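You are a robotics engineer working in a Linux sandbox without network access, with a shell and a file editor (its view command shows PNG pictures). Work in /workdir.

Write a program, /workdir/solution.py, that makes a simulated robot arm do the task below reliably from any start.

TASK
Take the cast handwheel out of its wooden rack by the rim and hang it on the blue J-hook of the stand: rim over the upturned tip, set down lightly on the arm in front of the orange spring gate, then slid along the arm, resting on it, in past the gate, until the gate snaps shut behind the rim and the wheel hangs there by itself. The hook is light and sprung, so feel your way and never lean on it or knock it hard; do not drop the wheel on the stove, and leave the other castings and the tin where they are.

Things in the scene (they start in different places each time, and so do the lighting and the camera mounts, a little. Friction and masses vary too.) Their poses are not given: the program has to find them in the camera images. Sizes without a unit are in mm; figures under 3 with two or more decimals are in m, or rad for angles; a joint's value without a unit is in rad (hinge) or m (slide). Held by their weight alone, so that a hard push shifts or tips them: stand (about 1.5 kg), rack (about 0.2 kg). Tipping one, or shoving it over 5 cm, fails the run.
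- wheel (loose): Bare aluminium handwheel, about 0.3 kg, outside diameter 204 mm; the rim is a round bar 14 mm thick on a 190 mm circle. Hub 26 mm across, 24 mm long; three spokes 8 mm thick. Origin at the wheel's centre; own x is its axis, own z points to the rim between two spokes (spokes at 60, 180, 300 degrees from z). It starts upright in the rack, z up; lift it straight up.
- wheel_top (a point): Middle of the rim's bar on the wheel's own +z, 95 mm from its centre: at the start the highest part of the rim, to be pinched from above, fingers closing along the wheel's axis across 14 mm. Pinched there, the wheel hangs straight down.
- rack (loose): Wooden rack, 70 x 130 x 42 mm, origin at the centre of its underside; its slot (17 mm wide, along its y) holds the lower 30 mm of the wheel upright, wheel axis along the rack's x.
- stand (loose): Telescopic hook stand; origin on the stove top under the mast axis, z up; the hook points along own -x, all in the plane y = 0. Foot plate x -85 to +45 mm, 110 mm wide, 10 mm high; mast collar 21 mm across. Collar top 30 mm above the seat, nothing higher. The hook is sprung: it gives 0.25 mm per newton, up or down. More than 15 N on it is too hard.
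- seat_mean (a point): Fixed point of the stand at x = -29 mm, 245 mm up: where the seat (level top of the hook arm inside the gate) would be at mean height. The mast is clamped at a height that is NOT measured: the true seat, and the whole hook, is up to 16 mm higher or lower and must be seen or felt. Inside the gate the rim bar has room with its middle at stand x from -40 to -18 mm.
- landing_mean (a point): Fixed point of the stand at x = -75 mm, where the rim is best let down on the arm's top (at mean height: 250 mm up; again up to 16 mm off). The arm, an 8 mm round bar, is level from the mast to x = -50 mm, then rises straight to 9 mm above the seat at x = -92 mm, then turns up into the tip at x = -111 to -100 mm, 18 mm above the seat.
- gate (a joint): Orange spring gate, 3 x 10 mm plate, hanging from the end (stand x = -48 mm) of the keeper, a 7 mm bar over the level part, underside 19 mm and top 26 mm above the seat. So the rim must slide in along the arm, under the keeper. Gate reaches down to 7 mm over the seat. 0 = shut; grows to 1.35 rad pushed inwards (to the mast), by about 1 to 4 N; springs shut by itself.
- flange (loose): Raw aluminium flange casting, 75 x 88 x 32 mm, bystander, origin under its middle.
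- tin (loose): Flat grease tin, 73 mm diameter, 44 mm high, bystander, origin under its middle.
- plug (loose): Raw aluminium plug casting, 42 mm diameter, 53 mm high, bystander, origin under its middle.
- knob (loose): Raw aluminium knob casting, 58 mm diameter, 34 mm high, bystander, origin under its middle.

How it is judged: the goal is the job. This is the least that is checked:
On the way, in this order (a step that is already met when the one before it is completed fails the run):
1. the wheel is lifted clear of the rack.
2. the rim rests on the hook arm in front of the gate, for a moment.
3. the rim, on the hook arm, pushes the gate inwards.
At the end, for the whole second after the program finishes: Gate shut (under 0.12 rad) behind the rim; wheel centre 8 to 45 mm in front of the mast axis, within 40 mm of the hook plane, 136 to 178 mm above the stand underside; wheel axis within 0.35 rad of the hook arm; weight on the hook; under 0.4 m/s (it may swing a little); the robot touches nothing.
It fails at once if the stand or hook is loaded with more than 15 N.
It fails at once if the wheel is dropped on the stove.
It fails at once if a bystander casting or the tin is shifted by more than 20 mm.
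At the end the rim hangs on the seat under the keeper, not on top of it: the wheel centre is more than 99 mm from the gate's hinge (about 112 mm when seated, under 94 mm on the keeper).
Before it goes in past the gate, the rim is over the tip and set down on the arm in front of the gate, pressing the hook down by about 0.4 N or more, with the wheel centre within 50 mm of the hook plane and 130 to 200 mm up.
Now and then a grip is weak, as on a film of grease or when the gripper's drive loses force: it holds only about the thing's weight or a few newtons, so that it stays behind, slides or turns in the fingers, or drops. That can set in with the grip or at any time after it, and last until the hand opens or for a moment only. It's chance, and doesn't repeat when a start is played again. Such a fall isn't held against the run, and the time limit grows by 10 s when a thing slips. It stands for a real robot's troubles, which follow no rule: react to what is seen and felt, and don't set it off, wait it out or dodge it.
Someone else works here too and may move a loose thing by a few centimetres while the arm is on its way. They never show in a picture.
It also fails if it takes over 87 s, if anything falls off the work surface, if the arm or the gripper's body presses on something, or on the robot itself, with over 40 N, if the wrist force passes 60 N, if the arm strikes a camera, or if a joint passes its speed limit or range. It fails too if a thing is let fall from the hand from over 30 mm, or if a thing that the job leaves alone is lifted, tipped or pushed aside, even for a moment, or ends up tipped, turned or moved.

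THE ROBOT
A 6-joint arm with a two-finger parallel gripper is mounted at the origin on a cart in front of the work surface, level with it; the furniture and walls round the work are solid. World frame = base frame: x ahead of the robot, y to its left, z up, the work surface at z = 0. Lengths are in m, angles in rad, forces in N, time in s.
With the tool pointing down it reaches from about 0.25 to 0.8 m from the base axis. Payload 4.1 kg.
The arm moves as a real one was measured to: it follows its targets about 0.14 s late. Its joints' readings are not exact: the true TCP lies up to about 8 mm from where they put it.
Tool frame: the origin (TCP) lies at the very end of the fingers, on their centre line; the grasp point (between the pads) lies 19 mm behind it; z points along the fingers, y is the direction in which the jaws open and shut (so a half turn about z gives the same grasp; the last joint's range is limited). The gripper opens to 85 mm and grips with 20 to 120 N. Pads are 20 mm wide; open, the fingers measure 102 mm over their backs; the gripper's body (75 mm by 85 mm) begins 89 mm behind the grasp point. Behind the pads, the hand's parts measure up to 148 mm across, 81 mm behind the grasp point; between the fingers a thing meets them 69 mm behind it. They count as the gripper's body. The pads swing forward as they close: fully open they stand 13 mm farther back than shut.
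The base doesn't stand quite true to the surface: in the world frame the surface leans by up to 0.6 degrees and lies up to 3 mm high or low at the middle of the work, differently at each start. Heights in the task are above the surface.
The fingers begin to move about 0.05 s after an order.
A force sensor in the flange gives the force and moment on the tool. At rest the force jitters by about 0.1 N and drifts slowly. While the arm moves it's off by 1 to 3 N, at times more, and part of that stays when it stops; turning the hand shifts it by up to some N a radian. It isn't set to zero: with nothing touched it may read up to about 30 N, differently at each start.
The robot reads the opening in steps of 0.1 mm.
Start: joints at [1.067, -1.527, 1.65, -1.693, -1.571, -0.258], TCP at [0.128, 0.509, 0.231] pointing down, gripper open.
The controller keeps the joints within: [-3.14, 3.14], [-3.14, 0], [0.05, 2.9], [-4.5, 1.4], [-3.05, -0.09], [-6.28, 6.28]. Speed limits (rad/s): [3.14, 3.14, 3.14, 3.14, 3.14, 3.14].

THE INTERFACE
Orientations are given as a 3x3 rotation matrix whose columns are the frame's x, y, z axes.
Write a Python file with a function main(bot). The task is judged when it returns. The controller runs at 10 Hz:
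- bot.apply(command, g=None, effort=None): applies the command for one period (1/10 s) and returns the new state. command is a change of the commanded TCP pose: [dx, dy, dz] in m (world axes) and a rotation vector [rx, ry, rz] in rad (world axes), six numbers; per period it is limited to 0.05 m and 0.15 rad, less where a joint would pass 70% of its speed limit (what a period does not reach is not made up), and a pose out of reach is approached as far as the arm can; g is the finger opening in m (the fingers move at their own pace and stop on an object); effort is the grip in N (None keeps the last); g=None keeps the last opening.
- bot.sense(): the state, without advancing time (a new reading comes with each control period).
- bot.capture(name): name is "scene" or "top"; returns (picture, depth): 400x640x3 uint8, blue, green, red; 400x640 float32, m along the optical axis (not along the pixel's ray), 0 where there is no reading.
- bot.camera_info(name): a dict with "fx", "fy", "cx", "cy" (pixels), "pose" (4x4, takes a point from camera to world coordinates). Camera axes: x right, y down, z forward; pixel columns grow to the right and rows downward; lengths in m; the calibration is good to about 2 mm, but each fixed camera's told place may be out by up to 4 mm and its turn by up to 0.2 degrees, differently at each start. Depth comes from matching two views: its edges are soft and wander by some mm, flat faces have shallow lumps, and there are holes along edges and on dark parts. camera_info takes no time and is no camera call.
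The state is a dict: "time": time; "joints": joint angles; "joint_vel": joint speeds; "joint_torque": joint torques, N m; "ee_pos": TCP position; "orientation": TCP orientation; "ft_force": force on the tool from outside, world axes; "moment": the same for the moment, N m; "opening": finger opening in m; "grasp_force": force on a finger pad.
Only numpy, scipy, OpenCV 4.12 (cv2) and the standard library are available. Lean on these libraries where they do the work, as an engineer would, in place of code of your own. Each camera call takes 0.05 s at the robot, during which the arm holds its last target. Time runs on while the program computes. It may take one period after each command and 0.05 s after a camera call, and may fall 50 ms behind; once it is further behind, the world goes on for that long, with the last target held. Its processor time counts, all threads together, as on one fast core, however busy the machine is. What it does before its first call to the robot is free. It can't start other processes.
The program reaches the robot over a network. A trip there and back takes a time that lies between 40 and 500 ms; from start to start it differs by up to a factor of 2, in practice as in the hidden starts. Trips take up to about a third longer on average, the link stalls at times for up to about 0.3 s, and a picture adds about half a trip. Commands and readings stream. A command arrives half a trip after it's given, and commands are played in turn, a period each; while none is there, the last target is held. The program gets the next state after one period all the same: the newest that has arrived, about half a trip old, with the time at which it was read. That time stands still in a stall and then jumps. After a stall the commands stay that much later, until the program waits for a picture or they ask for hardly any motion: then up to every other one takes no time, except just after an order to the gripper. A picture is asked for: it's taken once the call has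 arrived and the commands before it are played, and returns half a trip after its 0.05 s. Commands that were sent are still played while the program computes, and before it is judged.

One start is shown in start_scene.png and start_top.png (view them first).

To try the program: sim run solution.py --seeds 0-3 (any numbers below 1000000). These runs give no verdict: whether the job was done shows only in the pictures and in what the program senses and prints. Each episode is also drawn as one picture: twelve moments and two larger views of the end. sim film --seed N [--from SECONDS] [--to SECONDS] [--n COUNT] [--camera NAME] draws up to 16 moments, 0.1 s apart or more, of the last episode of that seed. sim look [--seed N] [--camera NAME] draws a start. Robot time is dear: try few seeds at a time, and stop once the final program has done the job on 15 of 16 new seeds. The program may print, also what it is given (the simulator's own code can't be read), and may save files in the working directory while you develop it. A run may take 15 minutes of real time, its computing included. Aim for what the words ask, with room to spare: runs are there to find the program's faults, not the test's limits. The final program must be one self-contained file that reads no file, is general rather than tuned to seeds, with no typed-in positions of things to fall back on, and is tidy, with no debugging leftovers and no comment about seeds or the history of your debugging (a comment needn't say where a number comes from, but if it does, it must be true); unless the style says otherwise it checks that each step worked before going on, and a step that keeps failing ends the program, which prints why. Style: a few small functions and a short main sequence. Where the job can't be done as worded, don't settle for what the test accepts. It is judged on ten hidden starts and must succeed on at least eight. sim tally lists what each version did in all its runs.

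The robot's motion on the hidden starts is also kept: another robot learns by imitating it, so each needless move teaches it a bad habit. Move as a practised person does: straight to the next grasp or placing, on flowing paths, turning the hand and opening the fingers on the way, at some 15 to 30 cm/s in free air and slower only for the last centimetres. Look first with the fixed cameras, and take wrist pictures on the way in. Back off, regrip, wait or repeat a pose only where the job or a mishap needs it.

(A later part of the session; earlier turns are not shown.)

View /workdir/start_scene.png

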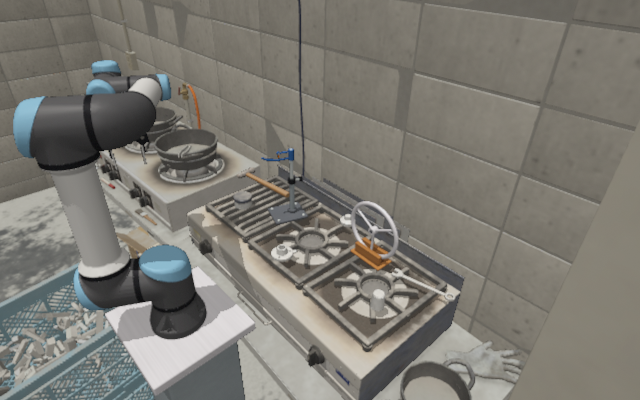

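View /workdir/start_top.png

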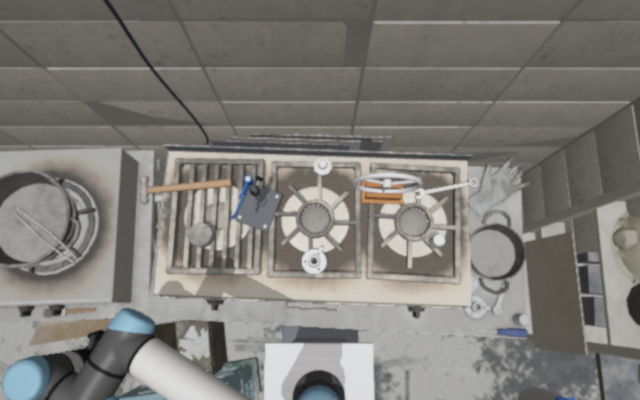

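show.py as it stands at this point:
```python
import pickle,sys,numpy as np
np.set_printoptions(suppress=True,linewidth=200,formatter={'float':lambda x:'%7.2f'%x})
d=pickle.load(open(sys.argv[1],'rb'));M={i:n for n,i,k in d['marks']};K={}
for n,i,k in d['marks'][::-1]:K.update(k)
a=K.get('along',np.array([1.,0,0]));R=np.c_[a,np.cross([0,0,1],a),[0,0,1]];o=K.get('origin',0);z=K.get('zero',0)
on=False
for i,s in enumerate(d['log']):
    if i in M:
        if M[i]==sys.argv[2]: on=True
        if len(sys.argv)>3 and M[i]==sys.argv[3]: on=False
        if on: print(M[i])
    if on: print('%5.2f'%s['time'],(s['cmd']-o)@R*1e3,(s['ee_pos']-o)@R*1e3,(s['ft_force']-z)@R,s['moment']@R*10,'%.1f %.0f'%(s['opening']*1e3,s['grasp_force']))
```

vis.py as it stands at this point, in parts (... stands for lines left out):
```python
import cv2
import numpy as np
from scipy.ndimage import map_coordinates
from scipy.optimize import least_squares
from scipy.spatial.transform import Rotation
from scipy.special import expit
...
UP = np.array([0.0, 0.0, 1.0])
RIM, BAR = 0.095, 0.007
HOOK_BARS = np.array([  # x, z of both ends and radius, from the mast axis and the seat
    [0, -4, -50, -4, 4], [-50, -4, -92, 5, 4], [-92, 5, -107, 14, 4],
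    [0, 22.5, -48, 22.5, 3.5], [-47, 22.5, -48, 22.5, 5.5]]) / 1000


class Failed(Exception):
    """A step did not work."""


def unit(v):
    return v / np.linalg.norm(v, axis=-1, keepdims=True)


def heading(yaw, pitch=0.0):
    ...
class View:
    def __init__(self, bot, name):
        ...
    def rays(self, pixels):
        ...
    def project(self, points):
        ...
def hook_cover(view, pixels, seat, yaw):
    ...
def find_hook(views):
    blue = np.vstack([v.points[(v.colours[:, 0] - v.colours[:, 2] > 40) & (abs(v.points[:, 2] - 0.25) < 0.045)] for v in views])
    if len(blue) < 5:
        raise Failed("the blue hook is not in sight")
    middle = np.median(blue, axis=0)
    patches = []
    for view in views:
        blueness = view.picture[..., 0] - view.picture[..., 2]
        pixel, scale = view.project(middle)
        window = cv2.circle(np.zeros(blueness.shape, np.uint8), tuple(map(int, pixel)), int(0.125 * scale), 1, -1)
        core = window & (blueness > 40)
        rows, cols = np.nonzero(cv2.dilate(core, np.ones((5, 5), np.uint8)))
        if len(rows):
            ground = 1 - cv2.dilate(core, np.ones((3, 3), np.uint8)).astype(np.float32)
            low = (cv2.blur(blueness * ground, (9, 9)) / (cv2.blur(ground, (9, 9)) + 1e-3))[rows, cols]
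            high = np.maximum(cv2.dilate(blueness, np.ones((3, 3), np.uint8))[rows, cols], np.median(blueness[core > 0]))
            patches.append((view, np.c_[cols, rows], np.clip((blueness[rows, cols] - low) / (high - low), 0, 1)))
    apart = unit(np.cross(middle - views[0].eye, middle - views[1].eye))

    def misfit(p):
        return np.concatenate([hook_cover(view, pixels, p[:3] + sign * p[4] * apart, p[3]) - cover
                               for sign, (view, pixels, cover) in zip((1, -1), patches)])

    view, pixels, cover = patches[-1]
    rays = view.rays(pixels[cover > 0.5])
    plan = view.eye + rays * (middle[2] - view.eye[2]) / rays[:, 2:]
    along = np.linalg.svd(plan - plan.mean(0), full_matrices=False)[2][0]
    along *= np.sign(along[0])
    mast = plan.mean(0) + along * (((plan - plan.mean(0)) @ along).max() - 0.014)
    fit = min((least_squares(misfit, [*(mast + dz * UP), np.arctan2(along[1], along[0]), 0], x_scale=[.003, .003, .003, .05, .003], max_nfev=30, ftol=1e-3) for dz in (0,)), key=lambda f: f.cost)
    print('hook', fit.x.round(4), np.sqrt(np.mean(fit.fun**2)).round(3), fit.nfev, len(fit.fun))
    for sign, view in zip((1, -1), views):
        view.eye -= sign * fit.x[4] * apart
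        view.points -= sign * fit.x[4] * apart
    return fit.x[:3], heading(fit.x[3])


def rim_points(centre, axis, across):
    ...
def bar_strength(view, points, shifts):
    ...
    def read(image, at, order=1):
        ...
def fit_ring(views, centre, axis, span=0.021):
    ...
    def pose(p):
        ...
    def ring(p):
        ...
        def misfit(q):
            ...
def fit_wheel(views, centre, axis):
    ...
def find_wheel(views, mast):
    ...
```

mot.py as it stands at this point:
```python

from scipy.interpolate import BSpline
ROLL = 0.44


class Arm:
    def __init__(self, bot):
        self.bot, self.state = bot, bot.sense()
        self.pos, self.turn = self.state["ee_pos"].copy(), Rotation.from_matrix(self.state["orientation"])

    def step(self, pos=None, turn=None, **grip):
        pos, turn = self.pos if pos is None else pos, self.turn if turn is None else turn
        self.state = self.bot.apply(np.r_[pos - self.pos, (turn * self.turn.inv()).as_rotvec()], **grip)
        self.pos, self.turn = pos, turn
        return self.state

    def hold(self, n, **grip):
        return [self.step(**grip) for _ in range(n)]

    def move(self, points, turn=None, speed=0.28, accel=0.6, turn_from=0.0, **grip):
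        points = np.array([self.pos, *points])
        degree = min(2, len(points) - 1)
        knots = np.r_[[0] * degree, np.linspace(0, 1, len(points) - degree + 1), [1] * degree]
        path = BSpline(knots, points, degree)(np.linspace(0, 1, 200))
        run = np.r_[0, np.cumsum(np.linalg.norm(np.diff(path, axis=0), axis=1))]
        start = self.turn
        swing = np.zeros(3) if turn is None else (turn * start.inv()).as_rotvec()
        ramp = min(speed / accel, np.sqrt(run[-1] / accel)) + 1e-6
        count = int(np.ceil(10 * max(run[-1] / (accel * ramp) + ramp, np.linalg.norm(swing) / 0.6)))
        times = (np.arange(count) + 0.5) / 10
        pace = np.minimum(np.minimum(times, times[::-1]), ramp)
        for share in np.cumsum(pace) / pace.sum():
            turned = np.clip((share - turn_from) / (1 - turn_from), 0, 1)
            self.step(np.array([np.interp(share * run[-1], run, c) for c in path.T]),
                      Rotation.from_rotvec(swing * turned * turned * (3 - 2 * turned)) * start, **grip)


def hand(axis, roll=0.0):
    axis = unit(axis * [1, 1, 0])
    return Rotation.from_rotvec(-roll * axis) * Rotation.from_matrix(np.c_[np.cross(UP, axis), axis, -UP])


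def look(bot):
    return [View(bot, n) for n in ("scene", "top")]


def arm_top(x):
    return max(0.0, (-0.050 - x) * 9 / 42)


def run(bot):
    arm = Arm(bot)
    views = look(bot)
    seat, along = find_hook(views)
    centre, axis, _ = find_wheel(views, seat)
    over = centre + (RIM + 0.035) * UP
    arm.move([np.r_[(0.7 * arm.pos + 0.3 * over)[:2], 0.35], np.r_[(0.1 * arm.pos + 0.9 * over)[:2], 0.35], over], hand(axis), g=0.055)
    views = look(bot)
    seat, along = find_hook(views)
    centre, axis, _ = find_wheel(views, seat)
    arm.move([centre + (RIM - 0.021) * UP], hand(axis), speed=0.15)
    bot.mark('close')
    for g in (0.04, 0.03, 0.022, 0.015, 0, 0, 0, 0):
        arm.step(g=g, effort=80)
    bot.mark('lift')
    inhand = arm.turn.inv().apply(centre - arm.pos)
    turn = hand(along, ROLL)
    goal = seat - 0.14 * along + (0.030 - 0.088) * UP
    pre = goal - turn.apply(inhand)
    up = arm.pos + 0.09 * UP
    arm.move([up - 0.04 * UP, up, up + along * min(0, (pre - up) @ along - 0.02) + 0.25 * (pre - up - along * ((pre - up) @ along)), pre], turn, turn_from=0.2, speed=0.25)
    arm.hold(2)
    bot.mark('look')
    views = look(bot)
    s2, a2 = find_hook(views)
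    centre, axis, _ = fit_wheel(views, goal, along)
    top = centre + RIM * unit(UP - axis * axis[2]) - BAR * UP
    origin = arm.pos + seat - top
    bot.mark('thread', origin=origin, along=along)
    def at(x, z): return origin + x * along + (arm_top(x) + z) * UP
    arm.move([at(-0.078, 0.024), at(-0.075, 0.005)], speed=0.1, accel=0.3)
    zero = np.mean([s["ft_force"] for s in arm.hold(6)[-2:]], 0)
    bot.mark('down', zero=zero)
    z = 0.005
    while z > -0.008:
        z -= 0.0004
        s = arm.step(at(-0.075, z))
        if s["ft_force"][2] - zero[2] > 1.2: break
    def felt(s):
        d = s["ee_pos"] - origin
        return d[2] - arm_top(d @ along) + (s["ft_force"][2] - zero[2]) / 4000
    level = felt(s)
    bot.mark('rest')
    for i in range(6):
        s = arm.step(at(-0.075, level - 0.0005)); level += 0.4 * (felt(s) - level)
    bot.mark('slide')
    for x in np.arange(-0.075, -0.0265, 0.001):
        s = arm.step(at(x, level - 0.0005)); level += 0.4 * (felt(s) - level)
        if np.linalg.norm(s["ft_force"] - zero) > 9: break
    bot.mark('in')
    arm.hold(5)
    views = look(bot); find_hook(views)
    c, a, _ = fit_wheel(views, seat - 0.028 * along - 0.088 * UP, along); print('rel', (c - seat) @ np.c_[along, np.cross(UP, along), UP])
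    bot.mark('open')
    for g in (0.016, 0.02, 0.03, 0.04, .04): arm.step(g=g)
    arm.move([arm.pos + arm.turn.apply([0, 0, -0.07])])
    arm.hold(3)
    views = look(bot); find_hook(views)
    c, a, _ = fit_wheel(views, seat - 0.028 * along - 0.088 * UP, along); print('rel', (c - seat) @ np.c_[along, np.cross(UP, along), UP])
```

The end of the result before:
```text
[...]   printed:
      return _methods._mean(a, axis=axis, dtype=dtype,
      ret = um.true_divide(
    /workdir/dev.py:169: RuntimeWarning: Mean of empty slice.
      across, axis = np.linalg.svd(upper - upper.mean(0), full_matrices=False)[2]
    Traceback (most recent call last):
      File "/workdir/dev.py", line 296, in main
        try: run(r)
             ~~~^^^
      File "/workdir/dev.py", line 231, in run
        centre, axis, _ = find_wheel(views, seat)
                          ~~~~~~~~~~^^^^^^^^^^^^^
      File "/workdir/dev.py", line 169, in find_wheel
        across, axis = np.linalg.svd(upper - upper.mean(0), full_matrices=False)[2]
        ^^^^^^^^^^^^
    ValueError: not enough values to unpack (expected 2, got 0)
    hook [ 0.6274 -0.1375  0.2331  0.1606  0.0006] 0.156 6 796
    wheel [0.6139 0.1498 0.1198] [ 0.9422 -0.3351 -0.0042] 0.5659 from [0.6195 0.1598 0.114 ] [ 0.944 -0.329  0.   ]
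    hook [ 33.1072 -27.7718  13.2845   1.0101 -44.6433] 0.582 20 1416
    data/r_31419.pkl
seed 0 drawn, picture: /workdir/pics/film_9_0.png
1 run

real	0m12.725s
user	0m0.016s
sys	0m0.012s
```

```bash
cd /workdir; cat > caps.py <<'E'
import pickle,sys,numpy as np,cv2
R=[]
for f in sys.argv[1:]:
  d=pickle.load(open(f,'rb'))
  for n,(x0,x1,y0,y1) in dict(scene=(200,450,80,300),top=(190,440,130,280)).items():
    T=[cv2.resize(c[1][0][y0:y1,x0:x1],None,fx=2,fy=2,interpolation=cv2.INTER_CUBIC) for c in d['caps'] if c[0]==n][-4:]
    R.append(np.hstack(T+[np.zeros((2*(y1-y0),500,3),'u1')]*(4-len(T))))
cv2.imwrite('pics/z.png',np.vstack(R))
E
python3 caps.py data/r_31419.pkl
```

View /workdir/pics/z.png

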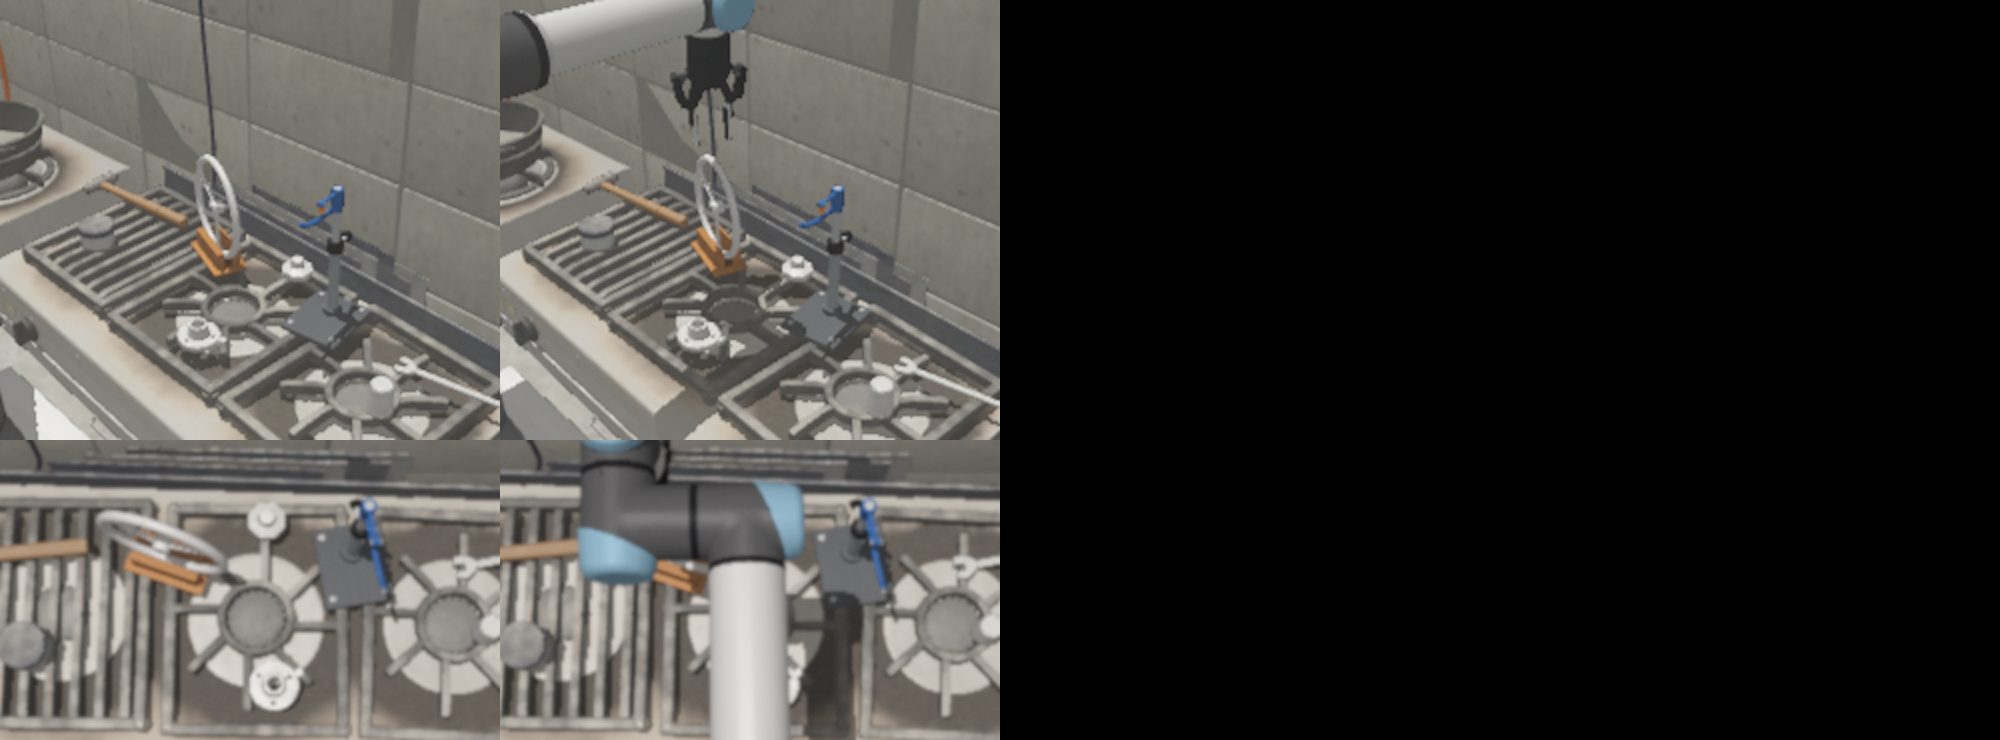

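```bash
cd /workdir; cat > vis.py <<'E'
"""Take the handwheel out of its rack and hang it on the gated J-hook."""
from collections import namedtuple

import cv2
import numpy as np
from scipy.interpolate import BSpline
from scipy.ndimage import map_coordinates
from scipy.optimize import least_squares
from scipy.spatial.transform import Rotation
from scipy.special import expit

cv2.setNumThreads(1)

UP = np.array([0.0, 0.0, 1.0])
RIM, BAR = 0.095, 0.007  # radius of the rim's circle and of its bar
RACKED_HEIGHT = 0.114  # of the wheel's centre
HOOK_BARS = np.array([  # x, z of both ends and radius, from the mast axis and the seat
    [0, -4, -50, -4, 4], [-50, -4, -92, 5, 4], [-92, 5, -107, 14, 4],
    [0, 22.5, -48, 22.5, 3.5], [-47, 22.5, -48, 22.5, 5.5]]) / 1000

Hook = namedtuple("Hook", "seat along")  # mast axis at seat height; direction from tip to mast
Wheel = namedtuple("Wheel", "centre axis match")


class Failed(Exception):
    """A step did not work."""


def unit(v):
    return v / np.linalg.norm(v, axis=-1, keepdims=True)


def heading(yaw):
    return np.array([np.cos(yaw), np.sin(yaw), 0.0])


# ---------------------------------------------------------------- seeing

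class View:
    """One picture from a fixed camera, whose told place is corrected by `shift`."""

    def __init__(self, bot, name, shift=0.0):
        picture, self.depth = bot.capture(name)
        info = bot.camera_info(name)
        self.picture = picture.astype(np.float32)
        self.grey = cv2.cvtColor(self.picture, cv2.COLOR_BGR2GRAY)
        self.nearest = cv2.erode(self.depth, np.ones((3, 3), np.uint8))
        self.focal = np.array([info["fx"], info["fy"]])
        self.middle = np.array([info["cx"], info["cy"]])
        self.turn, self.eye = info["pose"][:3, :3], info["pose"][:3, 3] + shift

    def rays(self, pixels):
        return np.c_[(pixels - self.middle) / self.focal, np.ones(len(pixels))] @ self.turn.T

    def project(self, points):
        """Pixels of world points, and pixels per metre there."""
        local = (points - self.eye) @ self.turn
        return local[..., :2] / local[..., 2:] * self.focal + self.middle, self.focal[0] / local[..., 2]

    def onto_plane(self, point, origin, normal):
        """Where the line of sight through a point meets a plane."""
        return self.eye + (point - self.eye) * ((origin - self.eye) @ normal) / ((point - self.eye) @ normal)

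    def cloud(self, low, high):
        """Points between two heights in the arm's working area, and their colours."""
        rows, cols = np.nonzero(self.depth)
        points = self.eye + self.rays(np.c_[cols, rows]) * self.depth[rows, cols, None]
        keep = np.all((points > [0.3, -0.45, low]) & (points < [0.74, 0.42, high]), axis=1)
        return points[keep], self.picture[rows[keep], cols[keep]]


def hook_blue(colours):
    blue, green, red = np.moveaxis(colours, -1, 0)
    return (blue - red > 35) & (green < 0.8 * blue)


def blue_patch(view, near):
    """Pixels on and beside the hook, and the share of each that is blue."""
    pixel, scale = view.project(near)
    window = cv2.circle(np.zeros(view.grey.shape, np.uint8), tuple(map(int, pixel)), int(0.15 * scale), 1, -1)
    core = window & hook_blue(view.picture)
    if core.sum() < 30:
        raise Failed("the blue hook is not in sight")
    blueness = view.picture[..., 0] - view.picture[..., 2]
    ground = 1 - cv2.dilate(core, None).astype(np.float32)
    rows, cols = np.nonzero(cv2.dilate(core, None, iterations=2))
    low = cv2.blur(blueness * ground, (9, 9))[rows, cols] / (cv2.blur(ground, (9, 9))[rows, cols] + 1e-3)
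    high = np.maximum(cv2.dilate(blueness, None)[rows, cols], np.median(blueness[core > 0]))
    return np.c_[cols, rows], np.clip((blueness[rows, cols] - low) / np.maximum(high - low, 1), 0, 1)


def hook_cover(view, pixels, seat, yaw):
    """The share of each pixel that a hook in this pose would colour blue."""
    a, scale = view.project(seat + HOOK_BARS[:, 0:2] @ [heading(yaw), UP])
    b, _ = view.project(seat + HOOK_BARS[:, 2:4] @ [heading(yaw), UP])
    offset, bar = pixels[:, None] - a, b - a
    share = np.clip((offset * bar).sum(2) / (bar * bar).sum(1), 0, 1)
    bars = (HOOK_BARS[:, 4] * scale - np.linalg.norm(offset - share[..., None] * bar, axis=2)).max(1)
    rays, eye = view.rays(pixels), view.eye - seat
    slope = rays[:, :2] / rays[:, 2:]
    at_seat = eye[:2] - slope * eye[2]
    height = np.clip(-(at_seat * slope).sum(1) / (slope * slope).sum(1), -0.012, 0.030)
    collar = (0.0105 - np.linalg.norm(at_seat + slope * height[:, None], axis=1)) * scale[0]
    bare_mast = (0.0065 - np.linalg.norm(at_seat + slope * 0.030, axis=1)) * scale[0]
    return expit(np.maximum(bars, collar) / 0.3) * expit(-bare_mast / 0.4)


def find_hook(scene, top):
    """The hook from both cameras, and the shift (+ scene, - top) that makes the two agree."""
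    blue = np.vstack([points[hook_blue(colours)] for points, colours in (v.cloud(0.2, 0.3) for v in (scene, top))])
    if len(blue) < 5:
        raise Failed("the blue hook is not in sight")
    near = np.median(blue, axis=0)
    (scene_pixels, scene_blue), (top_pixels, top_blue) = blue_patch(scene, near), blue_patch(top, near)
    rays = top.rays(top_pixels[top_blue > 0.5])
    plan = top.eye + rays * (near[2] - top.eye[2]) / rays[:, 2:]
    spread = plan - plan.mean(0)
    along = np.linalg.svd(spread, full_matrices=False)[2][0]
    along *= np.sign((near - plan.mean(0)) @ along)  # only the thick collar end gives depth readings
    mast = plan.mean(0) + along * ((spread @ along).max() - 0.014)
    apart = unit(np.cross(near - scene.eye, near - top.eye))

    def misfit(p):
        return np.r_[hook_cover(scene, scene_pixels, mast + p[:3] - p[4] * apart, yaw + p[3]) - scene_blue,
                     hook_cover(top, top_pixels, mast + p[:3] + p[4] * apart, yaw + p[3]) - top_blue]

    yaw = np.arctan2(along[1], along[0])
    fit = least_squares(misfit, np.zeros(5), x_scale=[0.003, 0.003, 0.003, 0.05, 0.003], ftol=1e-3, max_nfev=40)
    print('hook', (mast + fit.x[:3]).round(4), round(yaw + fit.x[3], 3), fit.x.round(4), fit.fun.std().round(3))  #D
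    if fit.fun.std() > 0.25:
        raise Failed("the blue shape in the pictures does not fit the hook")
    return Hook(mast + fit.x[:3], heading(yaw + fit.x[3])), fit.x[4] * apart


def follow_hook(scene, hook):
    """The hook again, from the scene camera alone, in case the stand was moved."""
    pixels, blue = blue_patch(scene, hook.seat - 0.05 * hook.along)
    yaw = np.arctan2(hook.along[1], hook.along[0])

    def misfit(p):
        return hook_cover(scene, pixels, hook.seat + [p[0], p[1], 0], yaw + p[2]) - blue

    middle = hook.seat - 0.03 * hook.along + 0.008 * UP
    seen = scene.eye + np.average(scene.rays(pixels), axis=0, weights=blue)
    start = scene.onto_plane(seen, middle, UP) - middle
    fit = least_squares(lambda p: misfit(start + p), np.zeros(3), x_scale=[0.003, 0.003, 0.05], ftol=1e-3, max_nfev=40)
    x, y, turned = start + fit.x
    print(' follow', np.round([x, y, turned], 4), fit.fun.std().round(3), misfit(np.zeros(3)).std().round(3))  #D
    if misfit(np.zeros(3)).std() < 1.15 * fit.fun.std():
        return hook
    return Hook(hook.seat + [x, y, 0], heading(yaw + turned))


def rim_points(centre, axis, across):
    angle = np.linspace(0, 2 * np.pi, 120, endpoint=False)[:, None]
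    other = unit(np.cross(axis, across))
    return centre + RIM * (np.cos(angle) * other + np.sin(angle) * np.cross(axis, other))


def outline(view, ring):
    """Pixels of a ring of points, their normals in the picture and the scale there."""
    pixels, scale = view.project(ring)
    return pixels, unit(np.roll(pixels, -1, 0) - np.roll(pixels, 1, 0))[:, ::-1] * [1, -1], scale


def bar_likeness(view, places, normal, scale):
    """How much places (ring point, trial, pixel) look like the rim: two edges and not seen through."""
    def read(image, aside, mode=cv2.INTER_LINEAR):
        return cv2.remap(image, places + (aside[:, None] * normal).astype(np.float32)[:, None], None, mode)

    places = places.astype(np.float32)
    left, right = (abs(read(view.grey, edge + 0.6) - read(view.grey, edge - 0.6)) for edge in (-BAR * scale, BAR * scale))
    solid = read(view.nearest, 0 * scale, cv2.INTER_NEAREST) < view.focal[0] / scale[:, None] + 0.05
    contrast = np.sqrt(left * right) * solid
    return contrast / (contrast + 20)


def search_ring(views, ring, moves):
    """The best of the trial moves of a ring, and its score."""
    score = 0
    for view in views:
        pixels, normal, scale = outline(view, ring[::2])
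        shifts = view.project(ring.mean(0) + moves)[0] - view.project(ring.mean(0))[0]
        score += bar_likeness(view, pixels[:, None] + shifts, normal, scale).mean(0)
    return score.max(), moves[score.argmax()]


def refine_ring(views, centre, axis, across):
    """Pull a wheel's pose onto the rim's edges in the pictures."""
    tilts = np.array([np.cross(axis, across), across]) / RIM

    def pose(p):
        return centre + p[:3], unit(axis + p[3:] @ tilts)

    def marks(view, shifts):
        pixels, normal, scale = outline(view, rim_points(*pose(p), across))
        likeness = bar_likeness(view, pixels[:, None] + shifts[:, None] * normal[:, None], normal, scale)
        return pixels + shifts[likeness.argmax(1), None] * normal, normal, likeness.max(1)

    def misfit(trial):
        ring = rim_points(*pose(trial), across)
        return np.concatenate([((view.project(ring)[0] - pixels) * normal).sum(1) * weight
                               for view, (pixels, normal, weight) in zip(views, found)])

    p = np.zeros(5)
    for reach in (2.5, 2, 1.25, 1.25):
        found = [marks(view, np.arange(-reach, reach + 0.01, 0.125)) for view in views]
        p = least_squares(misfit, p, loss="cauchy", f_scale=reach / 6, ftol=1e-3).x
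    return Wheel(*pose(p), np.mean([marks(view, np.zeros(1))[2] for view in views]))


def fit_wheel(views, centre, axis, span):
    """The wheel that best fits the pictures within `span` of a guess."""
    across = np.eye(3)[np.argmin(abs(axis))]
    steps = np.arange(-span, span + 0.001, 0.003)
    heights = [0] if len(views) == 1 else np.arange(-0.009, 0.01, 0.003)
    moves = np.stack(np.meshgrid(steps, steps, heights), -1).reshape(-1, 3)
    axes = Rotation.from_rotvec(np.linspace(-0.24, 0.24, 9)[:, None] * UP).apply(axis)
    trials = sorted(((*search_ring(views, rim_points(centre, a, across), moves), a) for a in axes), key=lambda t: -t[0])
    wheel = max((refine_ring(views, centre + move, a, across) for _, move, a in trials[:3]), key=lambda w: w.match)
    print(' wheel', *[np.round(a, 4) for a in wheel], 'off', ((wheel.centre - centre) * 1e3).round(1), ((views[0].onto_plane(wheel.centre, centre, UP) - centre) * 1e3).round(1), (wheel.axis - axis).round(3))  #D
    return wheel


def find_wheel(views, hook):
    """The wheel standing in its rack: the only tall thing besides the stand."""
    tall = np.vstack([view.cloud(0.08, 0.21)[0] for view in views])[:, :2]
    tall = tall[np.linalg.norm(tall - hook.seat[:2], axis=1) > 0.12]
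    tall = tall[np.linalg.norm(tall - np.median(tall, axis=0), axis=1) < 0.14]
    across, axis = np.linalg.svd(tall - tall.mean(0), full_matrices=False)[2]
    middle = axis * np.median(tall @ axis) + across * np.percentile(tall @ across, [2, 98]).mean()
    return fit_wheel(views, np.r_[middle, RACKED_HEIGHT], np.r_[axis * np.sign(axis[0]), 0], 0.024)
E
python3 - <<'E'
s=open('mot.py').read()
s=s.replace('''    views = look(bot)
    seat, along = find_hook(views)
    centre, axis, _ = find_wheel(views, seat)
    over''','''    views = look(bot)
    hook, shift = find_hook(*views); views[0].eye += shift; views[1].eye -= shift
    centre, axis, _ = find_wheel(views, hook)
    over''')
s=s.replace('''    views = look(bot)
    seat, along = find_hook(views)
    centre, axis, _ = find_wheel(views, seat)
''','''    v = View(bot, 'scene', shift)
    seat, along = hook = follow_hook(v, hook)
    w = fit_wheel([v], centre, axis, .06); c = v.onto_plane(w.centre, centre, UP)
    if np.linalg.norm(c - centre) > .004: centre, axis = c, w.axis
''')
s=s.replace('''    views = look(bot)
    s2, a2 = find_hook(views)
    centre, axis, _ = fit_wheel(views, goal, along)
''','''    v = View(bot, 'scene', shift); bot.capture('top')
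    seat, along = hook = follow_hook(v, hook)
    centre, axis, _ = fit_wheel([v], goal, along, .06); centre = v.onto_plane(centre, goal, UP)
''')
s=s.replace("views = look(bot); find_hook(views)","views = [View(bot, 'scene', shift)]; bot.capture('top'); follow_hook(views[0], hook)").replace("0.088 * UP, along);","0.088 * UP, along, .03) #")
open('mot.py','w').write(s)
E
cat vis.py mot.py rec.py > dev.py; time sim run dev.py --seeds 0; python3 show.py data/r_* close;python3 caps.py data/r_31419.pkl
```

View /workdir/pics/z.png

```text
seed 0: ran (20.05 s, 0.42 s of it while the program computed)
  peaks (forces smoothed over 0.04 s; joint_speed as a share of its limit): {'wrist_N': 4.53, 'joint_speed': 0.25}
  printed:
    hook [ 0.6273 -0.1375  0.2332] 0.16 [-0.0011  0.0002 -0.001  -0.0114 -0.0006] 0.156
     wheel [0.6139 0.1498 0.1199] [ 0.9422 -0.3351 -0.0041] 0.5659 off [ -5.5 -10.    5.9] [ 1.1 -2.3 -0. ] [ 0.     0.001 -0.004]
     follow [-0.     -0.     -0.0027] 0.13 0.131
     wheel [0.6135 0.1494 0.1198] [ 0.9429 -0.333   0.0041] 0.5239 off [-0.4 -0.4 -0.1] [-0.5 -0.5 -0. ] [0.001 0.002 0.008]
     follow [ 0.0002 -0.     -0.0083] 0.156 0.158
     wheel [ 0.4873 -0.1593  0.1739] [ 0.9893  0.1451 -0.0126] 0.4986 off [-1.8  0.6 -1.3] [-3.1 -0.7  0. ] [ 0.002 -0.014 -0.013]
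     follow [-0.0011 -0.0017 -0.016 ] 0.226 0.236
     wheel [ 0.5997 -0.1431  0.1452] [ 0.9904  0.1343 -0.0313] 0.5142 off [-0.  -1.2  0. ] [ 0.  -1.1 -0. ] [ 0.003 -0.025 -0.031]
     follow [-0.0012 -0.0018 -0.0147] 0.226 0.239
     wheel [ 0.5968 -0.1446  0.1473] [ 0.9907  0.1323 -0.0319] 0.5392 off [-2.9 -2.6  2.1] [-0.5 -0.5 -0. ] [ 0.004 -0.027 -0.032]
    data/r_31419.pkl
seed 0 drawn, picture: /workdir/pics/film_10_0.png
1 run
close
 4.48 [  30.58  254.13  -18.26] [  30.50  254.14  -14.36] [   2.91    0.62    5.57] [   0.62   -1.51   -0.52] 55.0 0
 4.59 [  30.58  254.13  -18.26] [  30.52  254.14  -17.38] [   3.15    0.23    5.43] [   0.62   -1.75   -0.51] 42.8 0
 4.69 [  30.58  254.13  -18.26] [  30.55  254.14  -18.08] [   2.64    0.20    5.98] [   0.75   -1.57   -0.53] 30.2 0
 4.79 [  30.58  254.13  -18.26] [  30.57  254.13  -18.23] [   2.71    0.16    5.95] [   0.64   -1.65   -0.41] 22.1 0
 4.88 [  30.58  254.13  -18.26] [  30.62  254.11  -18.22] [   2.01   -0.53    5.70] [  -0.55   -0.52   -0.45] 15.1 0
 4.98 [  30.58  254.13  -18.26] [  30.72  254.11  -17.99] [   2.69    0.43    8.38] [   0.77   -0.72   -0.63] 9.0 81
 5.09 [  30.58  254.13  -18.26] [  30.68  254.13  -17.99] [   2.54    0.39    8.46] [   0.92   -0.54   -0.53] 9.0 81
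 5.19 [  30.58  254.13  -18.26] [  30.69  254.12  -17.99] [   2.51    0.30    8.51] [   1.02   -0.52   -0.61] 9.0 81
lift
 5.29 [  30.58  254.13  -15.34] [  30.68  254.12  -18.00] [   2.40    0.32    8.60] [   0.89   -0.57   -0.58] 9.0 81
 5.39 [  30.58  254.13   -6.58] [  30.47  254.14  -17.47] [   2.76    0.50    2.03] [   0.65   -2.00   -0.53] 9.0 81
 5.48 [  30.58  254.13    8.02] [  30.27  254.17  -14.41] [   2.78   -0.08    1.26] [   0.56   -1.90   -0.47] 9.0 81
 5.59 [  30.58  254.13   28.47] [  30.33  254.17   -4.85] [   2.14    0.76    1.60] [   0.51   -1.93   -0.67] 9.0 81
 5.69 [  30.51  254.10   52.80] [  30.47  254.14    9.91] [   3.25    0.25    2.09] [   0.67   -1.92   -0.39] 9.0 81
 5.78 [  11.67  247.88   64.51] [  30.65  254.12   28.13] [   3.27   -1.01    2.08] [   0.61   -1.98   -0.57] 9.0 81
 5.88 [ -11.29  240.31   67.15] [  26.21  252.44   48.21] [   5.09   -0.25    4.22] [   1.55   -6.23   -0.48] 9.0 81
 5.99 [ -34.40  232.68   67.58] [   9.07  246.70   61.17] [   5.12    1.07    3.56] [   1.43   -3.54   -0.53] 9.0 81
 6.08 [ -57.50  225.05   66.92] [ -10.37  240.27   65.56] [   3.48    1.09    2.25] [   1.21   -2.35   -0.67] 9.0 81
 6.18 [ -80.15  216.35   65.53] [ -33.07  232.85   66.96] [   2.65    0.08    3.20] [   1.73   -2.38   -0.43] 9.0 81
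 6.29 [-100.15  202.77   63.30] [ -57.87  224.41   66.58] [   1.50   -0.42    2.79] [   3.02   -2.26   -0.49] 9.0 81
 6.39 [-116.13  184.73   60.34] [ -79.80  214.56   65.17] [   2.14    0.61    1.45] [   4.72   -2.00   -0.47] 9.0 81
 6.49 [-127.88  163.73   56.90] [ -99.12  200.74   62.90] [   0.69    1.31    0.44] [   6.34   -1.71   -0.54] 9.0 81
 6.59 [-135.96  141.10   53.18] [-114.72  183.00   59.90] [   0.89    0.49    0.50] [   7.53   -1.61   -0.62] 9.0 81
 6.69 [-141.16  117.65   49.33] [-126.39  162.47   56.42] [   3.14    0.67    1.54] [   8.89   -1.84   -0.46] 9.0 81
 6.79 [-144.12   93.82   45.42] [-134.55  140.18   52.66] [   0.67    0.40    0.39] [  10.31   -1.68   -0.53] 9.0 81
 6.89 [-145.36   69.83   41.48] [-139.86  116.99   48.76] [   0.46    0.25    1.99] [  11.46   -1.54   -0.57] 9.0 81
 6.99 [-145.22   45.82   37.54] [-142.93   93.35   44.84] [   0.77    0.26    0.62] [  12.62   -1.52   -0.40] 9.0 81
 7.09 [-144.23   25.67   34.23] [-144.27   69.52   40.89] [  -0.38    1.14    0.70] [  13.60   -1.19   -0.42] 9.0 81
 7.19 [-143.13   11.30   31.88] [-144.42   46.78   37.12] [   0.01    0.55    0.65] [  13.82   -1.29   -0.26] 9.0 81
 7.28 [-142.30    2.69   30.46] [-143.95   29.01   34.15] [   0.09   -0.40   -0.61] [  13.68   -1.14   -0.24] 9.0 81
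 7.38 [-142.01   -0.18   29.99] [-143.21   14.44   31.82] [   0.07   -0.38   -0.19] [  13.75   -1.24   -0.38] 9.0 81
 7.49 [-142.01   -0.18   29.99] [-142.61    4.96   30.29] [  -0.01    0.08    0.32] [  13.78   -1.35   -0.21] 9.0 81
 7.59 [-142.01   -0.18   29.99] [-142.32    1.32   29.69] [   0.14    0.03   -0.51] [  14.32   -1.33   -0.20] 9.0 81
thread
 8.03 [-140.57   -0.17   29.99] [-142.14    0.03   29.54] [   0.05    0.38   -0.38] [  15.21   -1.27   -0.43] 9.0 81
 8.13 [-136.26   -0.16   29.95] [-141.62    0.06   29.55] [  -0.09    0.29   -0.55] [  15.09   -0.80   -0.63] 9.0 81
 8.22 [-129.06   -0.14   29.77] [-139.71    0.04   29.50] [  -0.64    0.30    0.21] [  15.16   -0.66   -0.59] 9.0 81
 8.32 [-119.47   -0.11   29.26] [-135.59    0.04   29.52] [  -0.82   -1.04    0.33] [  14.89   -0.45   -0.59] 9.0 81
 8.43 [-109.92   -0.09   28.33] [-128.06    0.02   29.33] [  -1.17   -0.49   -0.10] [  14.91   -0.69   -0.60] 9.0 81
 8.53 [-100.44   -0.06   26.83] [-119.20    0.03   28.78] [  -0.18    0.71   -0.59] [  15.11   -0.96   -0.38] 9.0 81
 8.62 [ -91.15   -0.04   24.43] [-110.62    0.05   27.87] [  -0.58   -0.96   -0.72] [  14.91   -0.94   -0.38] 9.0 81
 8.73 [ -82.44   -0.02   20.47] [-100.42    0.07   26.13] [   0.60    0.11    0.28] [  14.94   -1.21   -0.34] 9.0 81
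 8.83 [ -77.15   -0.00   15.64] [ -91.26    0.09   23.51] [  -0.38    0.13   -0.40] [  14.78   -1.33   -0.27] 9.0 81
 8.93 [ -75.30   -0.00   11.76] [ -83.99    0.12   19.99] [  -0.37   -0.11    0.53] [  14.81   -1.66    0.06] 9.0 81
 9.03 [ -75.00    0.00   10.36] [ -78.46    0.17   15.24] [   0.02   -0.60    0.64] [  15.07   -1.73    0.05] 9.0 81
 9.12 [ -75.00    0.00   10.36] [ -76.32    0.21   12.15] [   0.14    0.09    0.11] [  15.26   -1.50   -0.10] 9.0 81
 9.22 [ -75.00    0.00   10.36] [ -75.48    0.22   10.43] [  -0.35   -0.18   -0.28] [  15.12   -1.25   -0.16] 9.0 81
 9.33 [ -75.00    0.00   10.36] [ -75.22    0.21    9.96] [  -0.04    0.11    0.16] [  15.00   -1.27   -0.36] 9.0 81
 9.43 [ -75.00    0.00   10.36] [ -75.17    0.21    9.89] [  -0.10    0.06    0.20] [  14.84   -1.06   -0.28] 9.0 81
 9.53 [ -75.00    0.00   10.36] [ -75.14    0.19    9.88] [   0.04   -0.12   -0.05] [  14.92   -1.21   -0.25] 9.0 81
 9.63 [ -75.00    0.00   10.36] [ -75.14    0.20    9.88] [  -0.04    0.12    0.05] [  14.91   -1.15   -0.34] 9.0 81
down
 9.73 [ -75.00    0.00    9.96] [ -75.13    0.20    9.89] [  -0.15    0.11    0.04] [  14.96   -1.08   -0.34] 9.0 81
 9.83 [ -75.00    0.00    9.56] [ -75.15    0.19    9.86] [  -0.16   -0.11    0.30] [  14.90   -1.17   -0.22] 9.0 81
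 9.93 [ -75.00    0.00    9.16] [ -75.14    0.20    9.64] [  -0.38    0.06    0.20] [  14.95   -1.05   -0.22] 9.0 81
10.03 [ -75.00    0.00    8.76] [ -75.14    0.20    9.31] [  -0.21    0.09   -0.10] [  14.88   -0.96   -0.40] 9.0 81
10.12 [ -75.00    0.00    8.36] [ -75.14    0.20    8.94] [   0.04    0.32    0.03] [  15.01   -1.17   -0.32] 9.0 81
10.22 [ -75.00    0.00    7.96] [ -75.14    0.20    8.54] [  -0.22    0.15    0.19] [  14.86   -1.22   -0.28] 9.0 81
10.32 [ -75.00    0.00    7.56] [ -75.14    0.21    8.15] [  -0.03    0.01    0.45] [  14.72   -1.20   -0.28] 9.0 81
10.43 [ -75.00    0.00    7.16] [ -75.12    0.18    7.78] [   0.05   -0.04    0.83] [  13.88   -1.19   -0.22] 9.0 81
10.53 [ -75.00    0.00    6.76] [ -75.09    0.16    7.45] [   0.10    0.26    1.48] [  13.03   -1.28   -0.23] 9.0 81
rest
10.63 [ -75.00    0.00    7.30] [ -75.05    0.12    7.15] [   0.19    0.10    2.44] [  12.12   -1.44   -0.01] 9.0 81
10.73 [ -75.00    0.00    7.28] [ -75.03    0.11    6.86] [   0.03    0.35    2.61] [  11.62   -1.22   -0.17] 9.0 81
10.82 [ -75.00    0.00    7.17] [ -75.03    0.11    6.96] [   0.02    0.14    2.74] [  11.78   -1.43   -0.12] 9.0 81
10.93 [ -75.00    0.00    7.16] [ -75.03    0.11    7.07] [   0.16    0.25    2.36] [  11.96   -1.36   -0.02] 9.0 81
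11.03 [ -75.00    0.00    7.16] [ -75.03    0.11    7.04] [   0.02    0.31    2.56] [  11.90   -1.50   -0.07] 9.0 81
11.13 [ -75.00    0.00    7.16] [ -75.03    0.11    7.01] [   0.12    0.09    2.39] [  11.89   -1.38   -0.20] 9.0 81
slide
11.22 [ -75.00    0.00    7.14] [ -75.03    0.11    7.00] [   0.16    0.32    2.60] [  11.92   -1.32   -0.15] 9.0 81
11.33 [ -74.00    0.00    6.92] [ -75.03    0.10    7.01] [  -0.04    0.39    2.50] [  11.92   -1.35   -0.08] 9.0 81
11.43 [ -73.00    0.00    6.71] [ -74.99    0.10    6.99] [  -0.09    0.46    2.45] [  11.60   -1.03   -0.31] 9.0 81
11.53 [ -72.00    0.00    6.48] [ -74.45    0.09    6.86] [  -0.30    0.10    2.67] [  11.36   -0.90   -0.27] 9.0 81
11.63 [ -71.00   -0.00    6.28] [ -73.57    0.08    6.68] [  -0.41    0.01    2.92] [  11.41   -1.03   -0.28] 9.0 81
11.73 [ -70.00    0.00    6.09] [ -72.60    0.06    6.46] [   0.31   -0.20    2.43] [  11.27   -1.20   -0.19] 9.0 81
11.83 [ -69.00    0.00    5.85] [ -71.60    0.08    6.25] [  -0.18   -0.01    2.12] [  11.18   -1.18   -0.26] 9.0 81
11.93 [ -68.00   -0.00    5.58] [ -70.60    0.08    6.07] [   0.46   -0.11    2.33] [  11.29   -1.29   -0.27] 9.0 81
12.03 [ -67.00   -0.00    5.37] [ -69.59    0.08    5.84] [  -0.17   -0.33    1.96] [  11.22   -1.09   -0.19] 9.0 81
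12.13 [ -66.00    0.00    5.12] [ -68.60    0.07    5.60] [  -0.20    0.05    2.19] [  11.10   -1.11   -0.25] 9.0 81
12.23 [ -65.00   -0.00    4.89] [ -67.60    0.07    5.37] [  -0.19    0.32    2.54] [  11.09   -1.09   -0.28] 9.0 81
12.33 [ -64.00   -0.00    4.70] [ -66.60    0.06    5.14] [  -0.17    0.56    2.94] [  10.79   -1.06   -0.36] 9.0 81
12.43 [ -63.00   -0.00    4.53] [ -65.67    0.06    4.93] [  -0.36    0.45    2.30] [  10.77   -1.06   -0.23] 9.0 81
12.53 [ -62.00    0.00    4.28] [ -64.67    0.07    4.73] [  -0.12    0.38    2.48] [  10.77   -1.14   -0.28] 9.0 81
12.63 [ -61.00    0.00    4.06] [ -63.59    0.06    4.53] [  -0.38    0.39    2.84] [  10.87   -1.02   -0.23] 9.0 81
12.72 [ -60.00    0.00    3.90] [ -62.67    0.07    4.32] [  -0.19    0.29    2.69] [  10.86   -1.07   -0.21] 9.0 81
12.83 [ -59.00   -0.00    3.69] [ -61.59    0.06    4.09] [  -0.11    0.15    2.84] [  10.97   -1.14   -0.19] 9.0 81
12.93 [ -58.00    0.00    3.50] [ -60.59    0.05    3.90] [  -0.30    0.01    2.60] [  10.74   -1.00   -0.15] 9.0 81
13.03 [ -57.00    0.00    3.28] [ -59.67    0.06    3.71] [  -0.15   -0.44    2.54] [  10.76   -1.08   -0.11] 9.0 81
13.13 [ -56.00   -0.00    3.06] [ -58.60    0.05    3.48] [  -1.19    0.23    3.05] [  10.82    1.23   -1.46] 9.0 81
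13.22 [ -55.00   -0.00    2.90] [ -57.74    0.05    3.28] [  -1.42   -0.18    2.75] [  10.63    1.24   -1.86] 9.0 81
13.32 [ -54.00    0.00    2.68] [ -56.76    0.03    3.08] [  -1.71   -0.30    2.64] [  10.53    1.78   -2.20] 9.0 81
13.43 [ -53.00   -0.00    2.45] [ -55.77    0.03    2.88] [  -1.76    0.47    2.88] [  10.77    2.16   -2.37] 9.0 81
13.53 [ -52.00   -0.00    2.26] [ -54.70    0.03    2.65] [  -1.79    0.71    2.53] [  10.81    2.37   -2.50] 9.0 81
13.63 [ -51.00   -0.00    2.02] [ -53.70    0.03    2.44] [  -1.86   -0.14    2.53] [  10.53    2.61   -2.60] 9.0 81
13.73 [ -50.00    0.00    1.79] [ -52.71    0.02    2.23] [  -1.55    0.10    2.76] [  10.62    2.73   -2.70] 9.0 81
13.83 [ -49.00    0.00    1.81] [ -51.71    0.02    2.01] [  -2.34   -0.00    2.77] [  10.51    3.10   -3.09] 9.0 81
13.93 [ -48.00    0.00    1.82] [ -50.82   -0.00    1.81] [  -2.57    0.02    3.32] [  10.24    4.21   -3.67] 9.0 81
14.03 [ -47.00   -0.00    1.88] [ -49.85   -0.01    1.71] [  -2.94    0.33    3.08] [  10.34    5.03   -4.13] 9.0 81
14.13 [ -46.00    0.00    1.92] [ -48.78   -0.01    1.68] [  -2.91    0.39    3.05] [  10.11    5.47   -4.43] 9.0 81
14.22 [ -45.00    0.00    1.93] [ -47.86   -0.00    1.71] [  -2.91    0.53    3.10] [  10.23    5.45   -4.54] 9.0 81
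14.33 [ -44.00   -0.00    1.95] [ -46.79   -0.01    1.74] [  -2.96    0.14    3.03] [  10.31    5.49   -4.44] 9.0 81
14.43 [ -43.00   -0.00    1.97] [ -45.87   -0.01    1.77] [  -2.97   -0.02    2.79] [  10.31    5.46   -4.48] 9.0 81
14.53 [ -42.00    0.00    1.97] [ -44.79   -0.02    1.79] [  -2.62    0.08    3.18] [  10.39    5.36   -4.31] 9.0 81
14.63 [ -41.00   -0.00    2.01] [ -43.79   -0.01    1.80] [  -2.90   -0.24    2.58] [  10.55    5.20   -4.31] 9.0 81
14.73 [ -40.00   -0.00    1.99] [ -42.78    0.00    1.81] [  -2.79    0.10    2.75] [  10.49    5.14   -4.28] 9.0 81
14.82 [ -39.00   -0.00    1.99] [ -41.87   -0.01    1.83] [  -2.71    0.25    2.86] [  10.45    4.86   -4.01] 9.0 81
14.93 [ -38.00    0.00    2.01] [ -40.77    0.01    1.83] [  -2.42    0.01    2.58] [  10.55    4.57   -3.92] 9.0 81
15.03 [ -37.00    0.00    2.00] [ -39.76   -0.01    1.85] [  -2.45   -0.05    2.84] [  10.53    4.17   -3.65] 9.0 81
15.13 [ -36.00   -0.00    2.02] [ -38.74    0.00    1.86] [  -2.74    0.30    2.93] [  10.50    3.93   -3.34] 9.0 81
15.23 [ -35.00    0.00    2.05] [ -37.72    0.00    1.87] [  -1.93   -0.23    2.78] [  10.37    3.27   -3.20] 9.0 81
15.32 [ -34.00    0.00    2.06] [ -36.79    0.01    1.87] [  -1.92    0.08    2.59] [  10.61    2.59   -2.59] 9.0 81
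15.43 [ -33.00   -0.00    2.04] [ -35.77    0.02    1.91] [  -1.07   -0.12    2.68] [  10.65    1.46   -1.83] 9.0 81
15.53 [ -32.00   -0.00    2.05] [ -34.65    0.04    1.92] [  -1.02   -0.20    2.35] [  10.63    0.15   -0.96] 9.0 81
15.63 [ -31.00   -0.00    2.04] [ -33.57    0.05    1.97] [  -0.45    0.08    2.62] [  10.56    0.49   -1.10] 9.0 81
15.72 [ -30.00    0.00    2.07] [ -32.71    0.04    1.95] [  -0.31    0.19    2.92] [  10.45    0.36   -1.23] 9.0 81
15.83 [ -29.00   -0.00    2.12] [ -31.64    0.04    1.95] [  -0.90    0.34    2.85] [  10.32    0.61   -1.40] 9.0 81
15.93 [ -28.00   -0.00    2.13] [ -30.64    0.03    1.97] [  -0.74    0.58    2.70] [  10.53    0.61   -1.45] 9.0 81
16.03 [ -27.00    0.00    2.14] [ -29.64    0.03    1.99] [  -0.67    0.13    2.91] [  10.55    0.47   -1.24] 9.0 81
in
16.12 [ -27.00    0.00    2.14] [ -28.72    0.03    2.02] [  -0.80    0.30    2.53] [  10.48    0.50   -1.38] 9.0 81
16.23 [ -27.00    0.00    2.14] [ -27.76    0.02    2.00] [  -2.14    0.43    3.07] [  10.65    5.01   -3.55] 9.0 81
16.33 [ -27.00    0.00    2.14] [ -27.39    0.00    1.98] [  -3.14    0.43    3.57] [  10.45    7.09   -4.39] 9.0 81
16.40 [ -27.00    0.00    2.14] [ -27.32    0.00    1.98] [  -3.51    0.38    3.42] [  10.55    7.74   -4.66] 9.0 81
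16.53 [ -27.00    0.00    2.14] [ -27.27    0.00    1.98] [  -3.45    0.46    3.56] [  10.58    7.78   -4.79] 9.0 81
open
16.97 [ -27.00    0.00    2.14] [ -27.26    0.00    1.98] [  -3.20    0.39    3.28] [  10.58    7.34   -4.50] 9.0 81
17.07 [ -27.00    0.00    2.14] [ -27.05   -0.01    2.07] [  -0.24    0.39    3.67] [   9.32   -1.14   -0.25] 15.9 0
17.17 [ -27.00    0.00    2.14] [ -27.00   -0.01    2.15] [  -0.38    0.13    3.70] [   9.31   -0.85   -0.31] 19.9 0
17.27 [ -27.00    0.00    2.14] [ -27.00    0.00    2.14] [  -0.26    0.33    3.49] [   9.35   -0.88   -0.27] 29.7 0
17.38 [ -27.00    0.00    2.14] [ -27.00    0.01    2.14] [  -0.26    0.09    3.53] [   9.25   -1.01   -0.29] 39.8 0
17.48 [ -27.00    1.20    4.69] [ -27.00    0.02    2.14] [  -0.30    0.40    3.43] [   9.19   -0.91   -0.38] 40.0 0
17.57 [ -27.00    4.80   12.34] [ -27.05    0.37    2.84] [  -0.31    0.54    2.18] [   9.34   -1.03   -0.24] 40.0 0
17.67 [ -27.00   10.81   25.09] [ -27.09    2.03    6.27] [  -0.65   -0.01    2.69] [   9.29   -0.92   -0.34] 40.0 0
17.77 [ -27.00   19.01   42.52] [ -27.05    6.18   15.06] [  -0.17    0.01    2.19] [   9.33   -1.11   -0.31] 40.0 0
17.88 [ -27.00   25.01   55.27] [ -26.93   12.34   28.19] [   0.52    0.26    2.11] [   9.39   -1.13   -0.23] 40.0 0
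17.97 [ -27.00   28.62   62.92] [ -26.76   18.64   41.89] [   0.12    0.86    4.00] [   9.27   -1.28   -0.26] 40.0 0
18.07 [ -27.00   29.82   65.47] [ -26.75   24.65   54.76] [   0.11    0.83    3.67] [   9.40   -1.07   -0.30] 40.0 0
18.18 [ -27.00   29.82   65.47] [ -26.81   27.96   61.77] [  -0.11   -0.08    2.89] [   9.26   -1.17   -0.43] 40.0 0
18.27 [ -27.00   29.82   65.47] [ -26.89   29.34   64.60] [  -0.07   -0.13    3.20] [   9.22   -1.20   -0.21] 40.0 0
18.38 [ -27.00   29.82   65.47] [ -26.96   29.71   65.27] [  -0.05   -0.24    3.26] [   9.36   -1.14   -0.30] 40.0 0

real	0m26.683s
user	0m0.021s
sys	0m0.004s
```

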